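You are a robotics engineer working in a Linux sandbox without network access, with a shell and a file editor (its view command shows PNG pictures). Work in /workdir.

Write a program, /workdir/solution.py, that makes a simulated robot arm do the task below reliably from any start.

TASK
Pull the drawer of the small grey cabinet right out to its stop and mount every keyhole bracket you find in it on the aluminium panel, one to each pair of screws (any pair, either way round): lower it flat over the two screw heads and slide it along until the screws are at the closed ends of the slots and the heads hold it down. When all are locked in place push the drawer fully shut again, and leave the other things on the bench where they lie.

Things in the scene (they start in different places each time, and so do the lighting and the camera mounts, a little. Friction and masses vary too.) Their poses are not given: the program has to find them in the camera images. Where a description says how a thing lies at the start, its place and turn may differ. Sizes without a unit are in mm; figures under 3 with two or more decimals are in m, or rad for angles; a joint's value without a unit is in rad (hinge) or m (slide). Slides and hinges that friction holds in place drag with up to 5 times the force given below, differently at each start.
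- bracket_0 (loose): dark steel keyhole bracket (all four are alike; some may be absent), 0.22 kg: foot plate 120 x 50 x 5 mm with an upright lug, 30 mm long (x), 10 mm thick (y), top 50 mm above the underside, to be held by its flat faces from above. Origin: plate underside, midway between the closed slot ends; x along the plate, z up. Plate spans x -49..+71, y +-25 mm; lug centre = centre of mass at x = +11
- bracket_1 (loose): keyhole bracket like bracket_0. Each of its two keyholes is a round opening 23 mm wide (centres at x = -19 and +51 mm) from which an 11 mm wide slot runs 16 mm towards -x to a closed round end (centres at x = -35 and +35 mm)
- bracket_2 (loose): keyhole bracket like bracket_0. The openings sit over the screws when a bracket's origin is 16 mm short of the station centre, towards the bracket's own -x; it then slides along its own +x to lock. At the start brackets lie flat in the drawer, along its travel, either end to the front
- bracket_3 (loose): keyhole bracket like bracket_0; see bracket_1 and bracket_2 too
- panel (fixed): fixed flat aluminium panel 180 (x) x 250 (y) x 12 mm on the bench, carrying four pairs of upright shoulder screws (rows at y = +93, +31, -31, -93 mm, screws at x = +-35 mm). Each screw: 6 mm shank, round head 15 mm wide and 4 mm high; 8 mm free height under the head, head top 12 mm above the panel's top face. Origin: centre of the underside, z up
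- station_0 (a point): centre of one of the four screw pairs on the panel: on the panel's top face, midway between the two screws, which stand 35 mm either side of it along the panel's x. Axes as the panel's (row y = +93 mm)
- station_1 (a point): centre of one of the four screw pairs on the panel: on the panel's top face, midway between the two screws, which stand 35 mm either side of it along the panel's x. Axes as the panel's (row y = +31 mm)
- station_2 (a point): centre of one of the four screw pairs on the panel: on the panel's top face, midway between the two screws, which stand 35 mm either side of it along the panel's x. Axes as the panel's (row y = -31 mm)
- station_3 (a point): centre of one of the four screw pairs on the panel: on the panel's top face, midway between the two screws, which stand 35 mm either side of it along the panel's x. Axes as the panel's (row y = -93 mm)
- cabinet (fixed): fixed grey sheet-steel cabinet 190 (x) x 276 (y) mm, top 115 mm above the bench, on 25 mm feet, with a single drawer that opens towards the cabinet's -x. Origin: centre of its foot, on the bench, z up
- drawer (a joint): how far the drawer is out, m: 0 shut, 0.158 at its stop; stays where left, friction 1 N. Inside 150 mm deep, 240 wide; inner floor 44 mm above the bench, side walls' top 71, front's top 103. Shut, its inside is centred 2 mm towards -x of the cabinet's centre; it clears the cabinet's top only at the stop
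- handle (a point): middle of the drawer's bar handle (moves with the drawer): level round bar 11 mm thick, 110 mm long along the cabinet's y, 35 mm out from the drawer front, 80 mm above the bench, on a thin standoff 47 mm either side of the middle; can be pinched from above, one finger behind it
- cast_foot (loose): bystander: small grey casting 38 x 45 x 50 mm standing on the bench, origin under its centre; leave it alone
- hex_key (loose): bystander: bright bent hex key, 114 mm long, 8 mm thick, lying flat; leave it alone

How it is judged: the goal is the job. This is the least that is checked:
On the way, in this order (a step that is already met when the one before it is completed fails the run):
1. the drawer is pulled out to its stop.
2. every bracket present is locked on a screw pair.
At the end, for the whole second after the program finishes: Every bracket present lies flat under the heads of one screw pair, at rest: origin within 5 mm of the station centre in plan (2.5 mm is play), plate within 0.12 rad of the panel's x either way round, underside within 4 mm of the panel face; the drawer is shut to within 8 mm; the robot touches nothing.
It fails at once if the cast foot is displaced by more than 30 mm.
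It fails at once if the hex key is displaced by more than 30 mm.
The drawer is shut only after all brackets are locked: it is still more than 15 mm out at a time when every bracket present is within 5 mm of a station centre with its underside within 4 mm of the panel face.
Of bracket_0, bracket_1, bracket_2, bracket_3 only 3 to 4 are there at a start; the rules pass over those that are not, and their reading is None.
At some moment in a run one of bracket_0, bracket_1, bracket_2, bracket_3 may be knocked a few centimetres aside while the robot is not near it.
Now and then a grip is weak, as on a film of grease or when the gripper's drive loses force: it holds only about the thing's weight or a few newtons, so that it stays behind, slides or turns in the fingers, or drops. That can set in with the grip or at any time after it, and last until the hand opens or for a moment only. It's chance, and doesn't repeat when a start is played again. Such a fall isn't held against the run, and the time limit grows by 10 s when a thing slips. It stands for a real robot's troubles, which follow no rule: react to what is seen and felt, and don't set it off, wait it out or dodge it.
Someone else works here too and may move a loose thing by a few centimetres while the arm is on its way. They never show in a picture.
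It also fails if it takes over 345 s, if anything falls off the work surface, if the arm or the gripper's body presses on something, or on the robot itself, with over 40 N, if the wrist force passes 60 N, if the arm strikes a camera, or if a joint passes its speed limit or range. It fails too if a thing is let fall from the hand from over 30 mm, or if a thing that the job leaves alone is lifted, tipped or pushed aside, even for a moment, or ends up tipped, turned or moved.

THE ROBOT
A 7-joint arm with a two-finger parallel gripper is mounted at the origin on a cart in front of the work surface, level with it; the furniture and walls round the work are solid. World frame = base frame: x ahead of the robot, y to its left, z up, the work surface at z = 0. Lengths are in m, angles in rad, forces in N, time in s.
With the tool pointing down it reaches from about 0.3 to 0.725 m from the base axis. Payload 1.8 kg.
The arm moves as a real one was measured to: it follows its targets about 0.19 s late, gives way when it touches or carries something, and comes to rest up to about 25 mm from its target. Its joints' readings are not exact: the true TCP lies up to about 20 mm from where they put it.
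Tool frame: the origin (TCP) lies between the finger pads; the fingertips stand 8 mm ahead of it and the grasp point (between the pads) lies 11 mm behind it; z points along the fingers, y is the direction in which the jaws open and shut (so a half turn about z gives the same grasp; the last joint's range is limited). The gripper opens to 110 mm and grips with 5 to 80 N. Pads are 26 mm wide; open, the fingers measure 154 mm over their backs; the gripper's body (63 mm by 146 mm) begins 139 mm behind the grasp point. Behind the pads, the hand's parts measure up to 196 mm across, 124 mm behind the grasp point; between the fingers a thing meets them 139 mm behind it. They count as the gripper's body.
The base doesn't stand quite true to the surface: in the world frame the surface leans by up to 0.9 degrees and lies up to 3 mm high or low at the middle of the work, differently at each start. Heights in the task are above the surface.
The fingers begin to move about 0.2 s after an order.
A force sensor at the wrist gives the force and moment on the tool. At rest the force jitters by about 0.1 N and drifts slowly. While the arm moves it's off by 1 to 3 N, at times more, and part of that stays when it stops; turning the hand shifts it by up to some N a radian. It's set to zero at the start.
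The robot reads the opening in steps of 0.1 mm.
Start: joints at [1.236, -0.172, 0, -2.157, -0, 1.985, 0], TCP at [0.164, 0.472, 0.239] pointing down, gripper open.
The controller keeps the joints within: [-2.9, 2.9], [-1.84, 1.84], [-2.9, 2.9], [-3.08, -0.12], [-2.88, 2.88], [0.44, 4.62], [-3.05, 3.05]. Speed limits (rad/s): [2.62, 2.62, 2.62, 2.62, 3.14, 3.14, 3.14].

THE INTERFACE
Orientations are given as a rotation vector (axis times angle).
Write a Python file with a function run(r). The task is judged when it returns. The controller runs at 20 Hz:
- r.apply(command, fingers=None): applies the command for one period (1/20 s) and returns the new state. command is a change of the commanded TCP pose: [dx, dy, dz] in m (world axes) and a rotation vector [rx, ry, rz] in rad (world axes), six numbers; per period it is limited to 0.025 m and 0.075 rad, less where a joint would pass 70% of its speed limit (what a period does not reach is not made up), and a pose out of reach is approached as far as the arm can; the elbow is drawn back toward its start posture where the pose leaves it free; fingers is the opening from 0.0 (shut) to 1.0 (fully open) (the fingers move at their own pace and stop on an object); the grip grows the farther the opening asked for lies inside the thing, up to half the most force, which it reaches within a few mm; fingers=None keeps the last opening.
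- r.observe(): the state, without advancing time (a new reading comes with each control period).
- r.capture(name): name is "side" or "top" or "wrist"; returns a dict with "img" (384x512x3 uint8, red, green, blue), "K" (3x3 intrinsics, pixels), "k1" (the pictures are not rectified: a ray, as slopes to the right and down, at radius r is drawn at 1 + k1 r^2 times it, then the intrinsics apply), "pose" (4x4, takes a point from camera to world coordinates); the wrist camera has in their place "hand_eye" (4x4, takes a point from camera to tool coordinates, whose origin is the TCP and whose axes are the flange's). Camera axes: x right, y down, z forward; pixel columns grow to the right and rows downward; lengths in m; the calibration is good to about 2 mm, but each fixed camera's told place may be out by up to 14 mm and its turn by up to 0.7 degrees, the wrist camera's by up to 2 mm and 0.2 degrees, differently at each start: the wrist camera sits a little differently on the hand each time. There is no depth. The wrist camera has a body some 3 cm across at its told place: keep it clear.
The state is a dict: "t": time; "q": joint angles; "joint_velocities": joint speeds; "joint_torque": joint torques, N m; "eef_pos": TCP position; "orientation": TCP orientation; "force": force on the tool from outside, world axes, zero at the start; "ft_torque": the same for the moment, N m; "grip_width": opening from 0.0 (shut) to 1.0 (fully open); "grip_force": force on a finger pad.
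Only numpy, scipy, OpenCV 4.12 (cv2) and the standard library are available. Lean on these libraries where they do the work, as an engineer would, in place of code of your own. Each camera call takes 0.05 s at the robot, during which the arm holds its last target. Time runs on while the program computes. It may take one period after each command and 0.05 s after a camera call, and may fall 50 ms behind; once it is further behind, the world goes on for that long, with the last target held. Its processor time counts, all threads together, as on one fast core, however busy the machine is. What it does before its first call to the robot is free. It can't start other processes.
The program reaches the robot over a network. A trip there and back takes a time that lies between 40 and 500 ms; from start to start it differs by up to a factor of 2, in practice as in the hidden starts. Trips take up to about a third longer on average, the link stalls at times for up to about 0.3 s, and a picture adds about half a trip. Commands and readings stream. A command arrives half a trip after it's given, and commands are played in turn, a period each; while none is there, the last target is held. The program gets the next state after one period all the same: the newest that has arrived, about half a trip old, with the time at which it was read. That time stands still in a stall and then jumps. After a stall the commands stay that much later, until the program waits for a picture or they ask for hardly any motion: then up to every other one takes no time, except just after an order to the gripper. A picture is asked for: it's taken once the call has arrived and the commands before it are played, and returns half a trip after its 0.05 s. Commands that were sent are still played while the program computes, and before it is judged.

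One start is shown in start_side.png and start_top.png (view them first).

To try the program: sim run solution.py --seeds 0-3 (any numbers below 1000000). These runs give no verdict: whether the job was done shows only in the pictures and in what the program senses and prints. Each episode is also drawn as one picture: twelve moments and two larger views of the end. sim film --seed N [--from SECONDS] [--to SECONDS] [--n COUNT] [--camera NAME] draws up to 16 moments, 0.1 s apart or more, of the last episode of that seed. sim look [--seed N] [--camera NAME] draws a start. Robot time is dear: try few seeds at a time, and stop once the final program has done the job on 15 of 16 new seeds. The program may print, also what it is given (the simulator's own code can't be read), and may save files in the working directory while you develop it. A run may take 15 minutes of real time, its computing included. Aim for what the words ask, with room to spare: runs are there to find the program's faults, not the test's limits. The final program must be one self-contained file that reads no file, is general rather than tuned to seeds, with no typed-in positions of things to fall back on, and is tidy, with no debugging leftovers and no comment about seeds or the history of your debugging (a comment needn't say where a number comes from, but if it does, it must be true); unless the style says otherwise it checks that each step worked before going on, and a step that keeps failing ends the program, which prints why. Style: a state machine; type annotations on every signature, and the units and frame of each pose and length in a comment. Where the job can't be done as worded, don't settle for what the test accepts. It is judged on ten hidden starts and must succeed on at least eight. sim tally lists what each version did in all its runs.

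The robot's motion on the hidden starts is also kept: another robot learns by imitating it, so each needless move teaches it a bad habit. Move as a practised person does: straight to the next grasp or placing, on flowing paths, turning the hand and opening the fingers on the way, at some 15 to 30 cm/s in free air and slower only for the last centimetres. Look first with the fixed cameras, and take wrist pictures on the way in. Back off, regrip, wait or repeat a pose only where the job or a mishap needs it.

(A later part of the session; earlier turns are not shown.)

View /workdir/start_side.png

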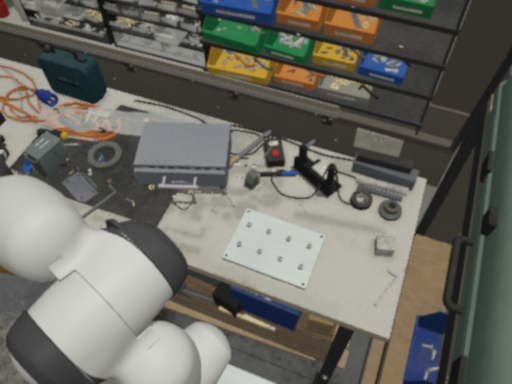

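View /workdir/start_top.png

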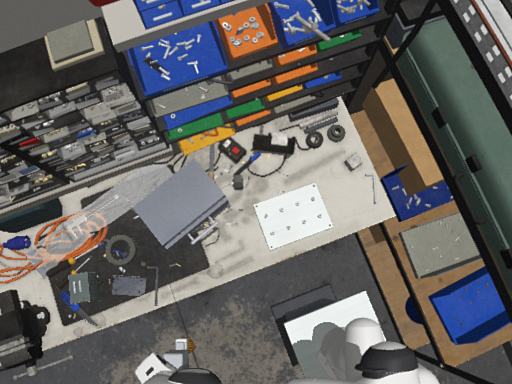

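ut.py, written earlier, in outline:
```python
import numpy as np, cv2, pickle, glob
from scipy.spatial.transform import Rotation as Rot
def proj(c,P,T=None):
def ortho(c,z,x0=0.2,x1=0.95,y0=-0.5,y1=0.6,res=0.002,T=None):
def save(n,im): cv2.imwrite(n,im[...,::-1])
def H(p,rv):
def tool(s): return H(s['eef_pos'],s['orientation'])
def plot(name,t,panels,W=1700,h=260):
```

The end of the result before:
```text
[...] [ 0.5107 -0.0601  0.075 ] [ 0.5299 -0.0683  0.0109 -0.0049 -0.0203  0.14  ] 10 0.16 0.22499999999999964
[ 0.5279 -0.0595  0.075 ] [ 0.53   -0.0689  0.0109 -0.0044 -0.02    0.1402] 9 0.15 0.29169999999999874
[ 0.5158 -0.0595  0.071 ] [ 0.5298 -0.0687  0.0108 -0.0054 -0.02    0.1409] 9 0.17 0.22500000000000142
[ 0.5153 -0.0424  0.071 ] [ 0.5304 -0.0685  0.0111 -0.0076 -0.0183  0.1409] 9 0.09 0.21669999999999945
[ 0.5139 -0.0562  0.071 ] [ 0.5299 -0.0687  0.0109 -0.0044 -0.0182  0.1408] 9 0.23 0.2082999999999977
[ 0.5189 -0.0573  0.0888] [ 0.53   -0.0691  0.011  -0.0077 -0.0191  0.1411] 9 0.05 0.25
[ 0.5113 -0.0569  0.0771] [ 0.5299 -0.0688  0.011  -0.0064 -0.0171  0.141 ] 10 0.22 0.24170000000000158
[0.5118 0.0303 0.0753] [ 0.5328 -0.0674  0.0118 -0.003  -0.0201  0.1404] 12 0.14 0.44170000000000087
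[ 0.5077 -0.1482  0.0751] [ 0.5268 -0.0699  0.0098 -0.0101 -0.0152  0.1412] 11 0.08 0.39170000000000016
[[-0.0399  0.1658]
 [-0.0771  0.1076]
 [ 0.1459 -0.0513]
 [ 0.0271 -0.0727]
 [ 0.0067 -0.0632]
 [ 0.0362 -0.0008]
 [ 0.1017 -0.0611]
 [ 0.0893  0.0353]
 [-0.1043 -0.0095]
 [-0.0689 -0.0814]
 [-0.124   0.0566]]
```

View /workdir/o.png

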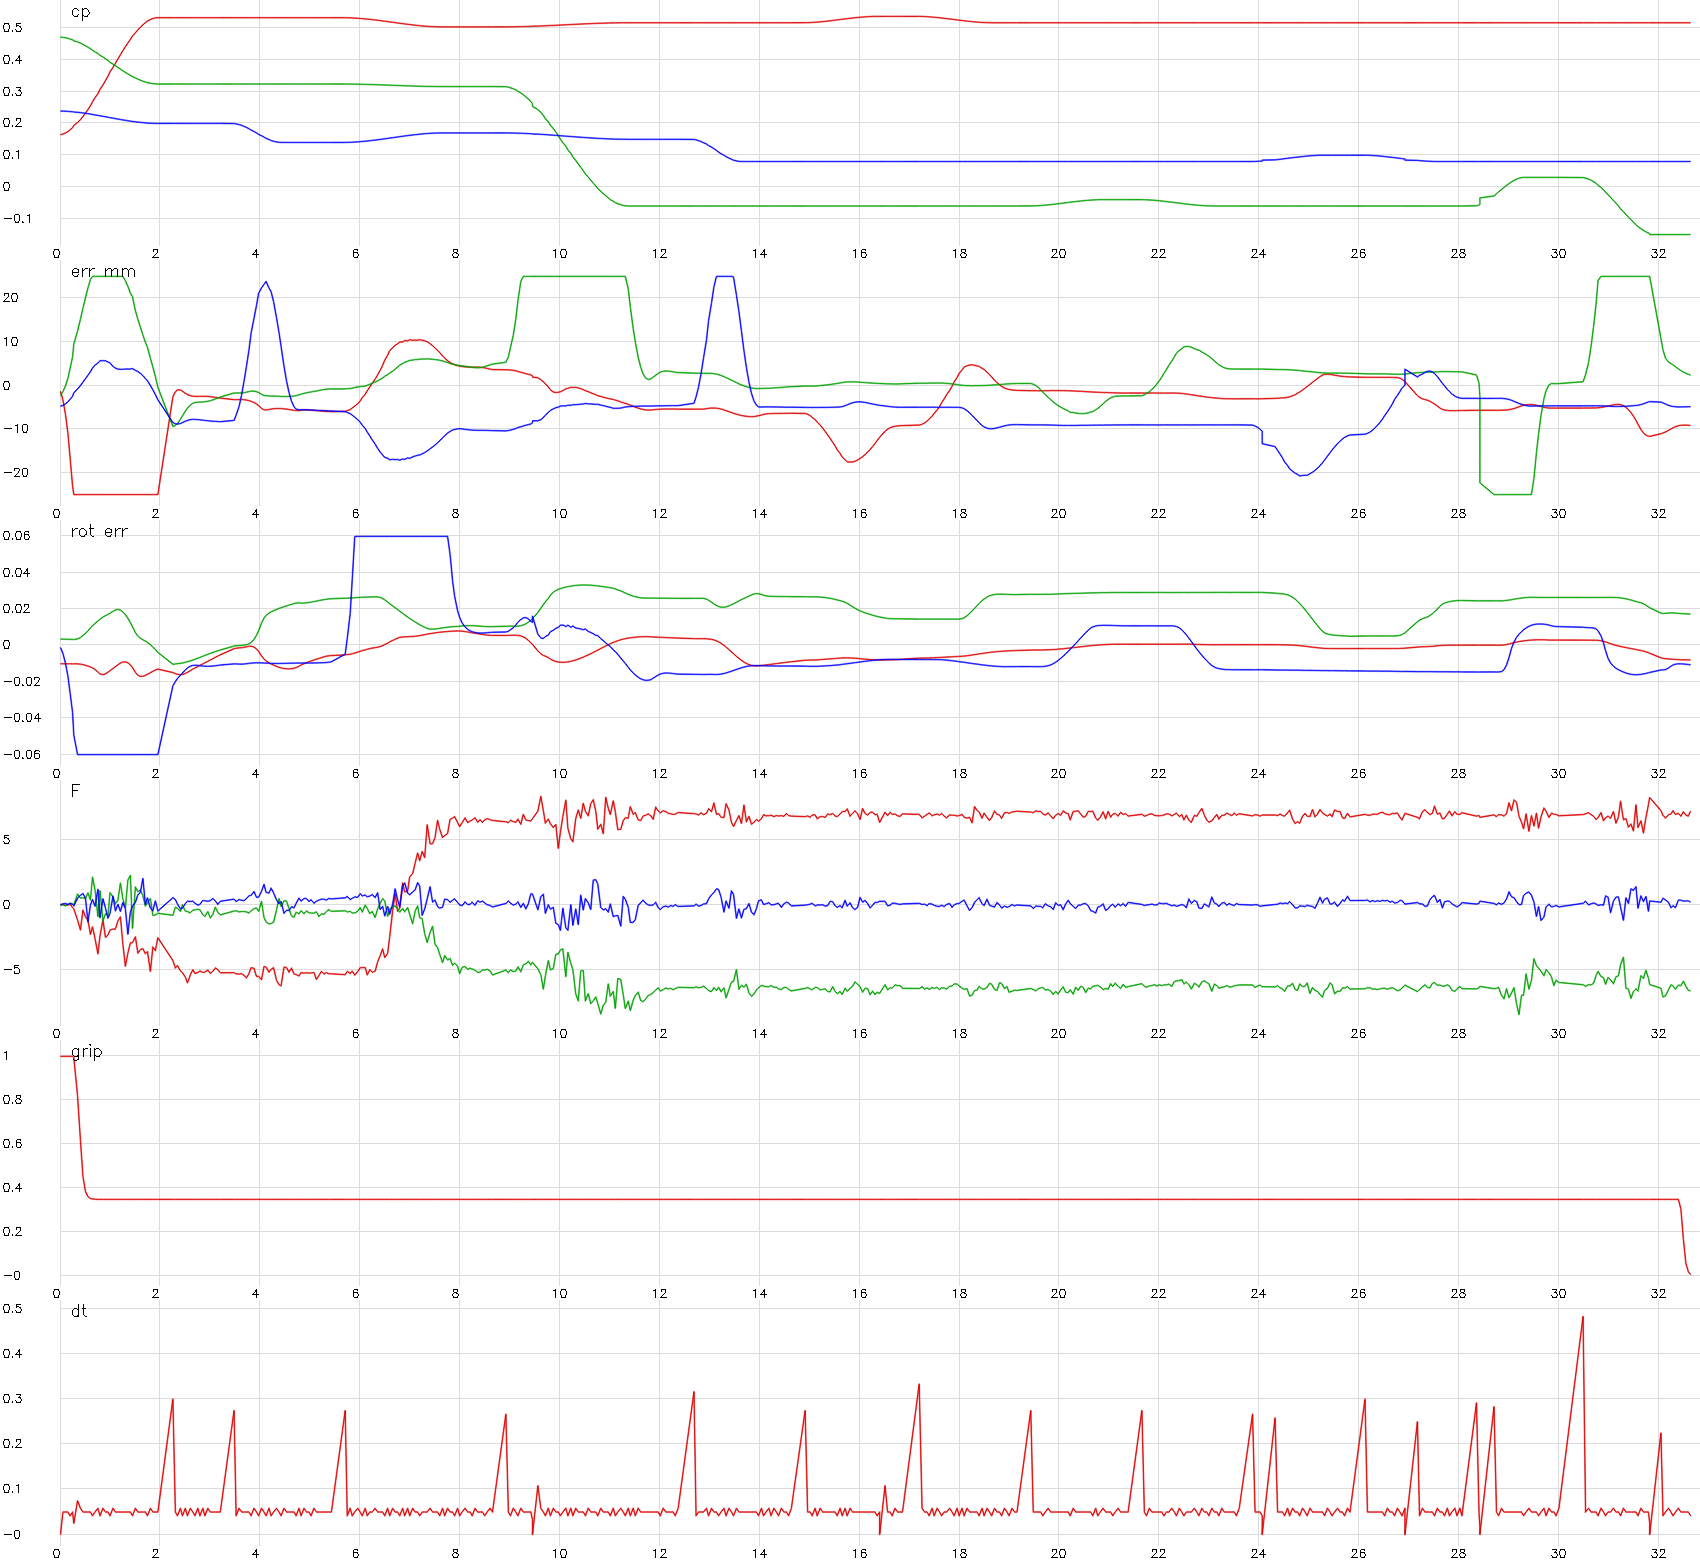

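```bash
cd /workdir; cat >> ut.py <<'E'
DH=[(0,.333,0),(0,0,-1),(0,.316,1),(.0825,0,1),(-.0825,.384,-1),(0,0,1),(.088,0,1)]
def fk(q,L=0.107):
    T=np.eye(4); zs=[];ps=[]
    for (a,d,al),th in zip(DH,q):
        ca,sa=(1,0) if al==0 else (0,al); c,s=np.cos(th),np.sin(th)
        T=T@np.array([[c,-s,0,a],[s*ca,c*ca,-sa,-d*sa],[s*sa,c*sa,ca,d*ca],[0,0,0,1]]); zs.append(T[:3,2]);ps.append(T[:3,3])
    T=T.copy(); T[:3,3]+=L*T[:3,2]
    return T,np.vstack([np.cross(zs,T[:3,3]-np.array(ps)).T,np.array(zs).T])
E
cat > a2.py <<'E'
from ut import *
log,pics=pickle.load(open('data/ex1.pkl','rb'))
for l in log[::150]: print((np.linalg.inv(fk(l['q'],0)[0])@tool(l))[:3].ravel())
L=(np.linalg.inv(fk(l['q'],0)[0])@tool(l))[2,3]
print(fk([1.236,-.172,0,-2.157,0,1.985,0],L)[0])
g=lambda k:np.array([l[k] for l in log]); t=g('t')
q0=np.array([1.236,-.172,0,-2.157,0,1.985,0])
def sim(k):
  q=q0.copy(); Q=[]
  for l in log:
    for it in range(3):
        T,J=fk(q,L); e=np.r_[l['cp']-T[:3,3],(Rot.from_rotvec(l['cr'])*Rot.from_matrix(T[:3,:3]).inv()).as_rotvec()]
        P=np.linalg.pinv(J); q=q+P@e+(k*(np.eye(7)-P@J)@(q0-q) if it==0 else 0)
    Q.append(q)
  return np.array(Q)
res=[(np.std((sim(k)[:-6]-g('q')[6:])[:,2]),k) for k in (0,.01,.02,.05,.1,.2,.4,.8)]; print(res)
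Q=sim(min(res)[1]); E=np.clip(Q-g('q'),-.035,.035)
plot('o.png',t,[('q',g('q'))]+[('q%d cmd-q, vel*.3'%(j+1),np.c_[E[:,j],np.clip(g('joint_velocities')[:,j]*.3,-.035,.035)]) for j in range(7)],h=230)
E
python3 a2.py
```

View /workdir/o.png

```text
[ 1.      0.      0.     -0.      0.      1.     -0.     -0.     -0.      0.      1.      0.3403]
[ 1.     -0.     -0.     -0.      0.      1.     -0.     -0.      0.      0.      1.      0.3403]
[ 1.     -0.      0.      0.      0.      1.     -0.     -0.     -0.      0.      1.      0.3403]
[ 1.     -0.      0.      0.      0.      1.     -0.     -0.     -0.      0.      1.      0.3403]
[[ 0.3286  0.9445  0.      0.1643]
 [ 0.9445 -0.3286  0.      0.4722]
 [ 0.      0.     -1.      0.2391]
 [ 0.      0.      0.      1.    ]]
[(np.float64(0.2729952944946696), 0), (np.float64(0.20781329729888828), 0.01), (np.float64(0.21728012639915903), 0.02), (np.float64(0.2285690119281958), 0.05), (np.float64(0.23317244183752292), 0.1), (np.float64(0.23563385280129856), 0.2), (np.float64(0.23690544074792008), 0.4), (np.float64(0.23755125048109368), 0.8)]
```

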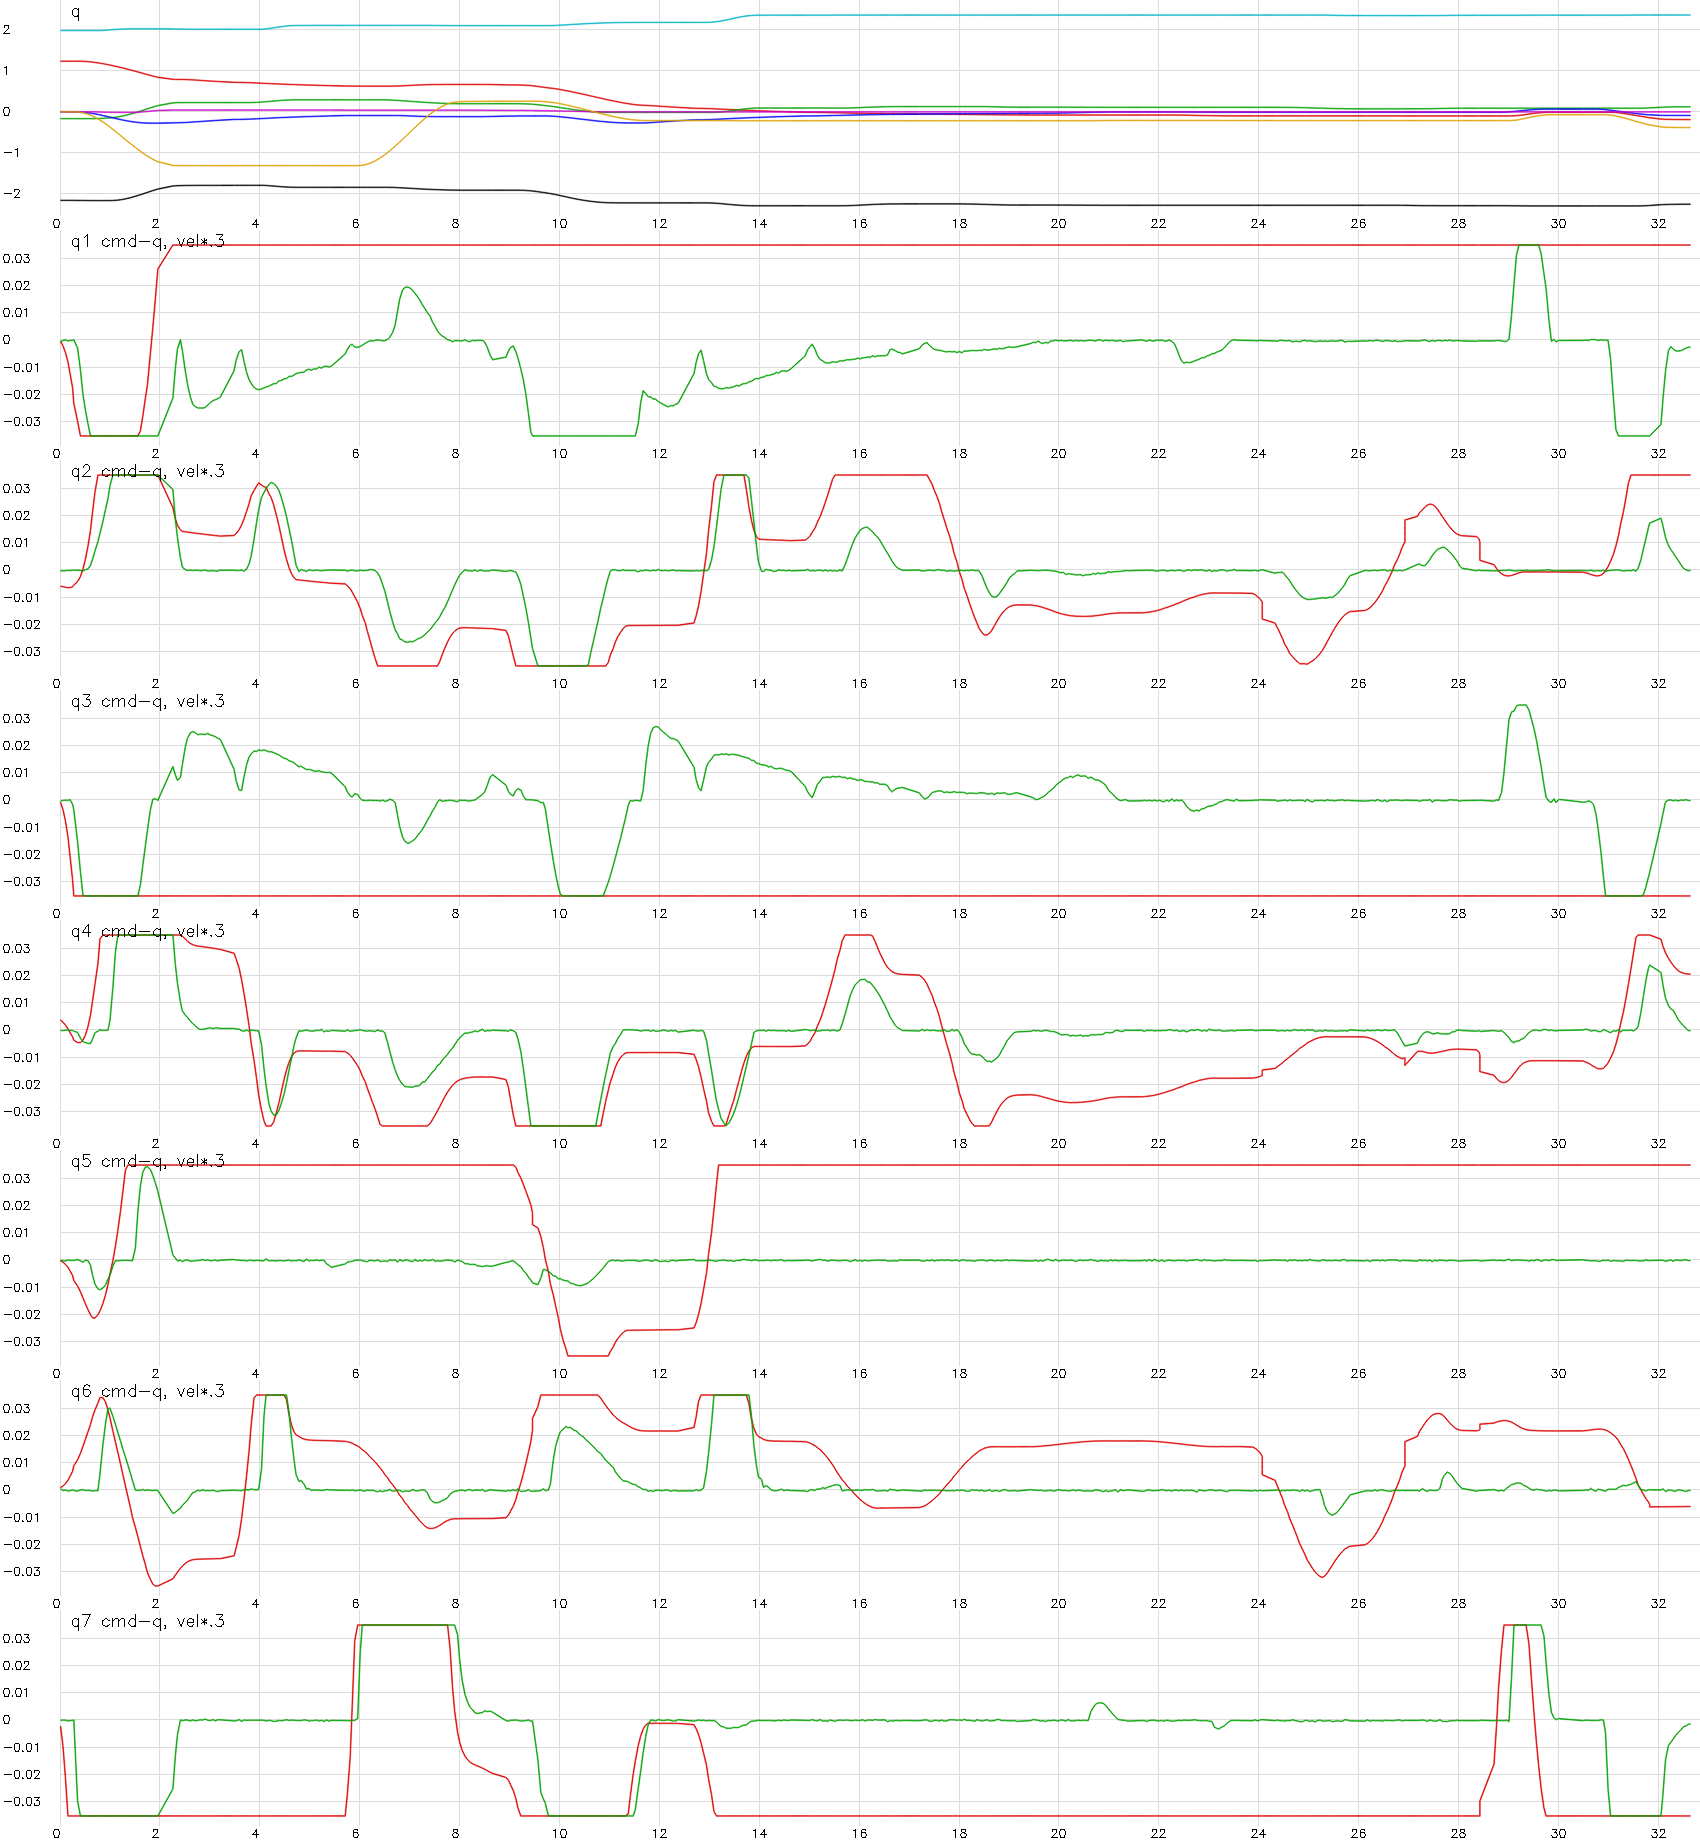

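```bash
cd /workdir; sed -i 's/@(q0-q) if/@((q0-q)*MASK) if/; s/^def sim/MASK=np.array([0,0,1,0,0,0,0])\ndef sim/; s/(0,.01,.02,.05,.1,.2,.4,.8)/(.03,.04,.045,.05,.055,.06,.08,.1)/' a2.py; python3 a2.py | tail -1
```

View /workdir/o.png

```text
[(np.float64(0.013712702110798508), 0.03), (np.float64(0.01244889421684511), 0.04), (np.float64(0.01749282782520026), 0.045), (np.float64(0.022472493874565864), 0.05), (np.float64(0.026980204684686693), 0.055), (np.float64(0.030990706156650387), 0.06), (np.float64(0.04312347842252937), 0.08), (np.float64(0.05117255345875848), 0.1)]
```

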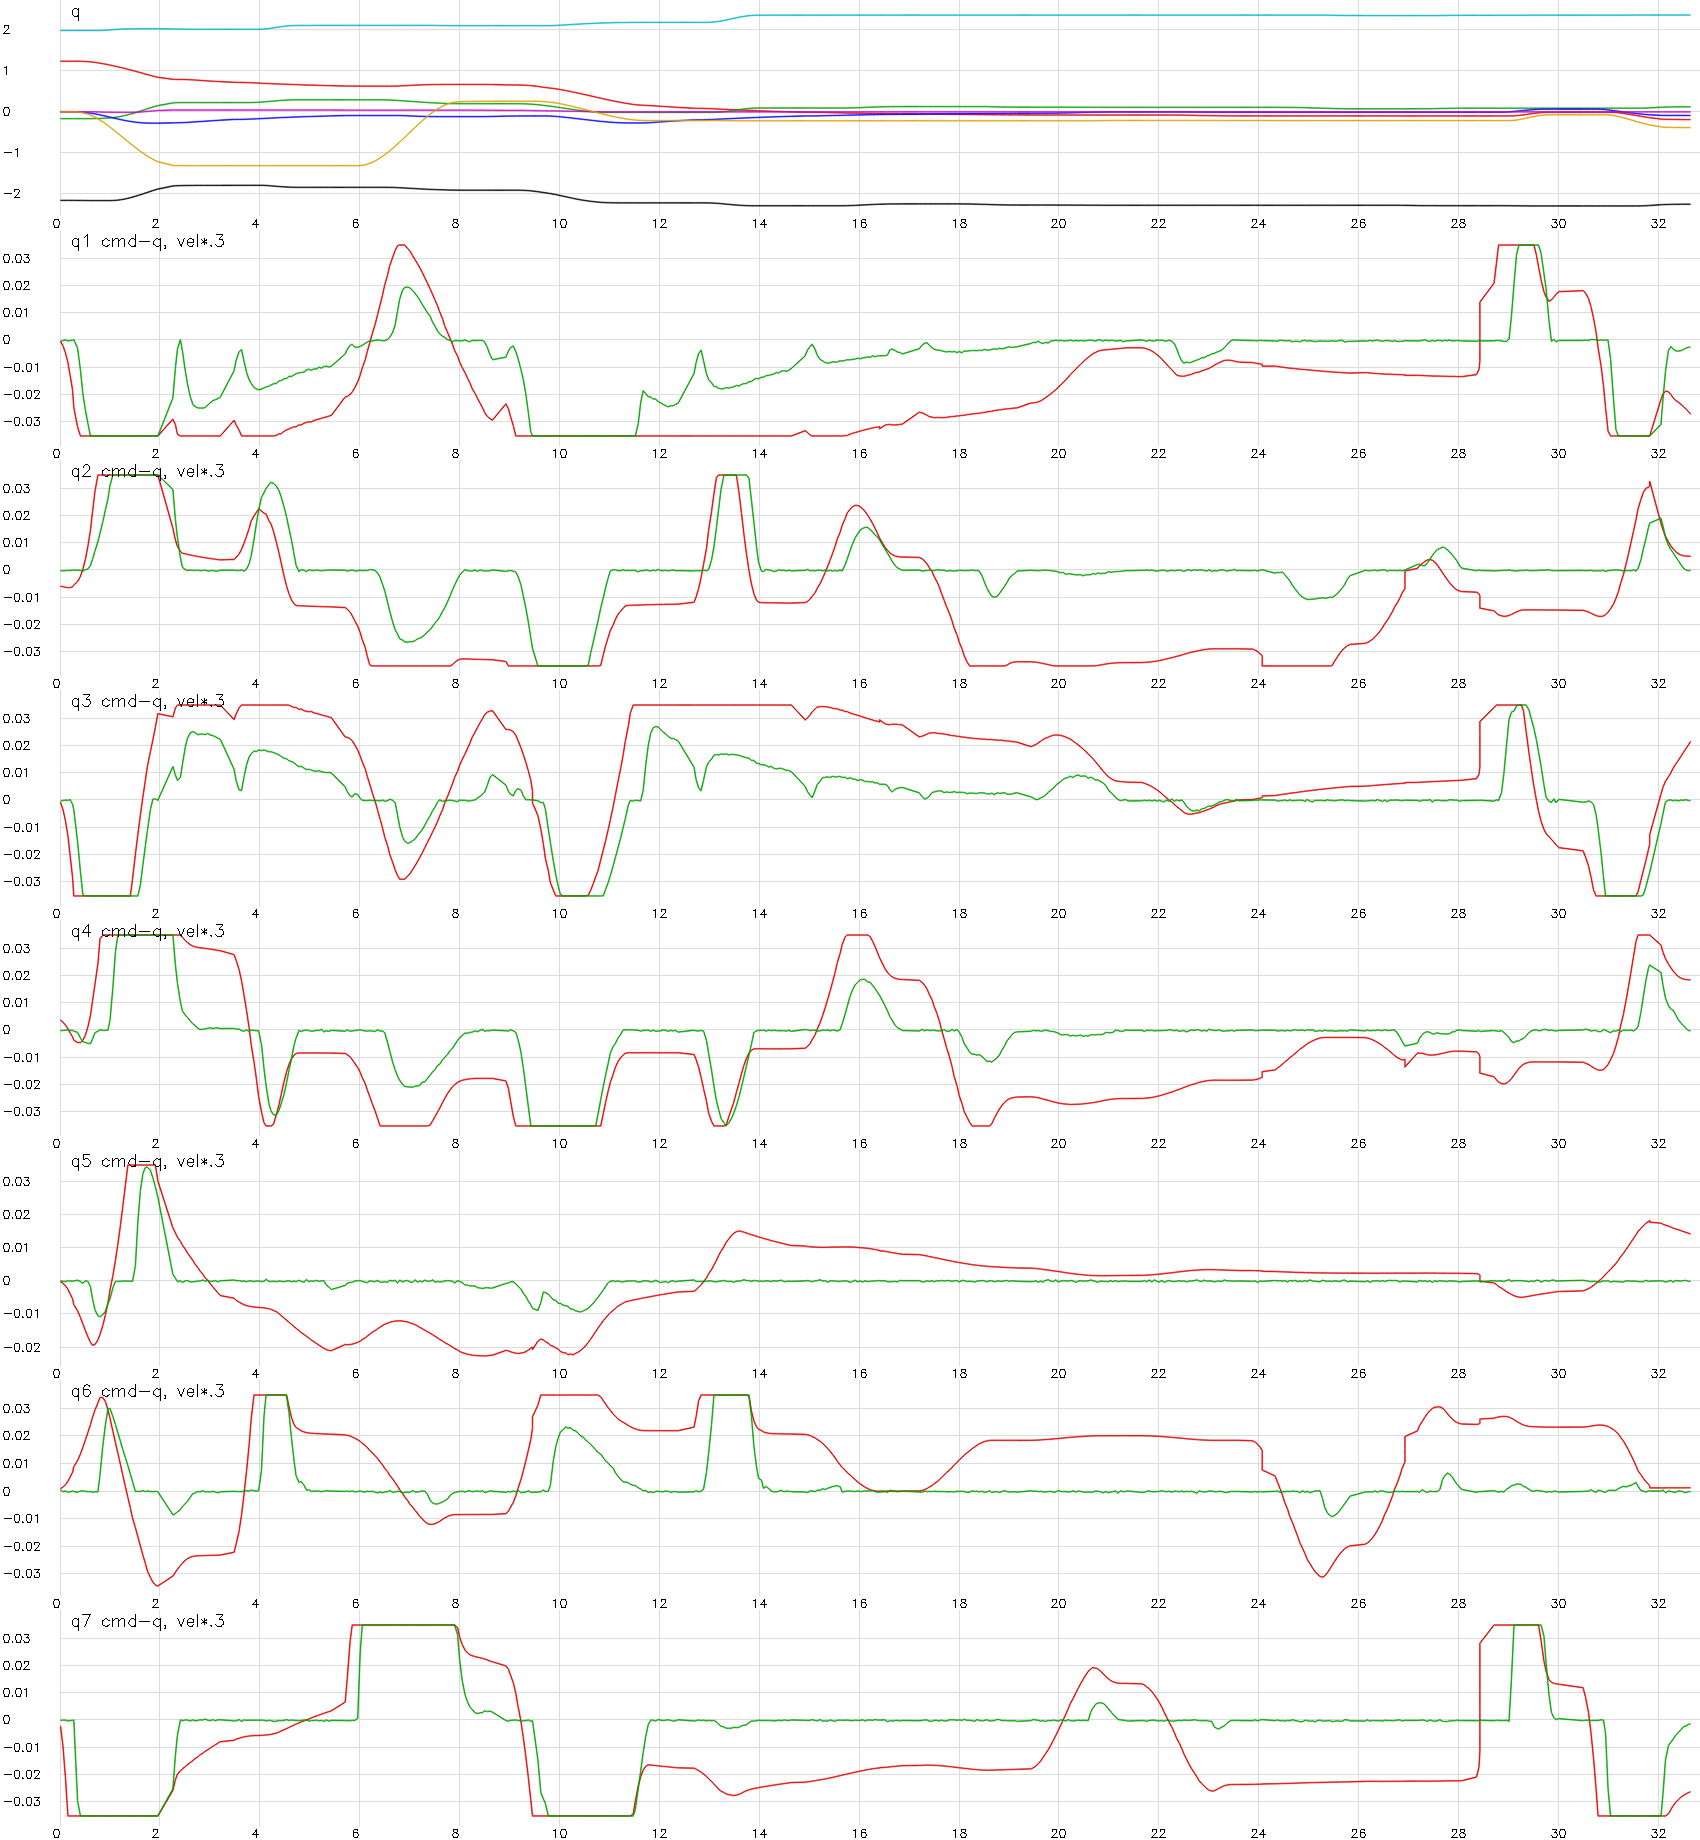

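```bash
cd /workdir; cat > a3.py <<'E'
from ut import *
from scipy.optimize import least_squares
log,pics=pickle.load(open('data/ex1.pkl','rb'))
L=.3403
g=lambda k:np.array([l[k] for l in log]); t=g('t')
q0=np.array([1.236,-.172,0,-2.157,0,1.985,0]); MASK=np.eye(7)[2]
def sim(k):
  q=q0.copy(); Q=[]
  for l in log:
    for it in range(3):
        T,J=fk(q,L); e=np.r_[l['cp']+[.0003,.0002,.0001]-T[:3,3],(Rot.from_rotvec(l['cr'])*Rot.from_matrix(T[:3,:3]).inv()).as_rotvec()]
        P=np.linalg.pinv(J); q=q+P@e+(k*(np.eye(7)-P@J)@((q0-q)*MASK) if it==0 else 0)
    Q.append(q)
  return np.array(Q)
Q=sim(.035); q=g('q'); v=g('joint_velocities'); Js=np.array([fk(a,L)[1] for a in q])
E=np.vstack([Q[:3]*0+q0,Q[:-3]])-q
K=np.diag([40,30,50,25,35,25,10])+np.einsum('nij,i,nik->njk',Js,[750,750,750,15,15,15],Js)
D=np.diag([4,6,5,5,3,2,1])+np.einsum('nij,i,nik->njk',Js,[37,37,37,2,2,2],Js)
tau=np.einsum('nij,nj->ni',K,E)-np.einsum('nij,nj->ni',D,v)
m=(t>14)&(t<28.3); jt=g('joint_torque')
plot('o.png',t[m],[('q%d tauK, vel*30, jt'%(j+1),np.c_[tau[m,j],v[m,j]*30,jt[m,j]-jt[m,j].mean()]) for j in range(7)],h=230)
E
python3 a3.py
```

View /workdir/o.png

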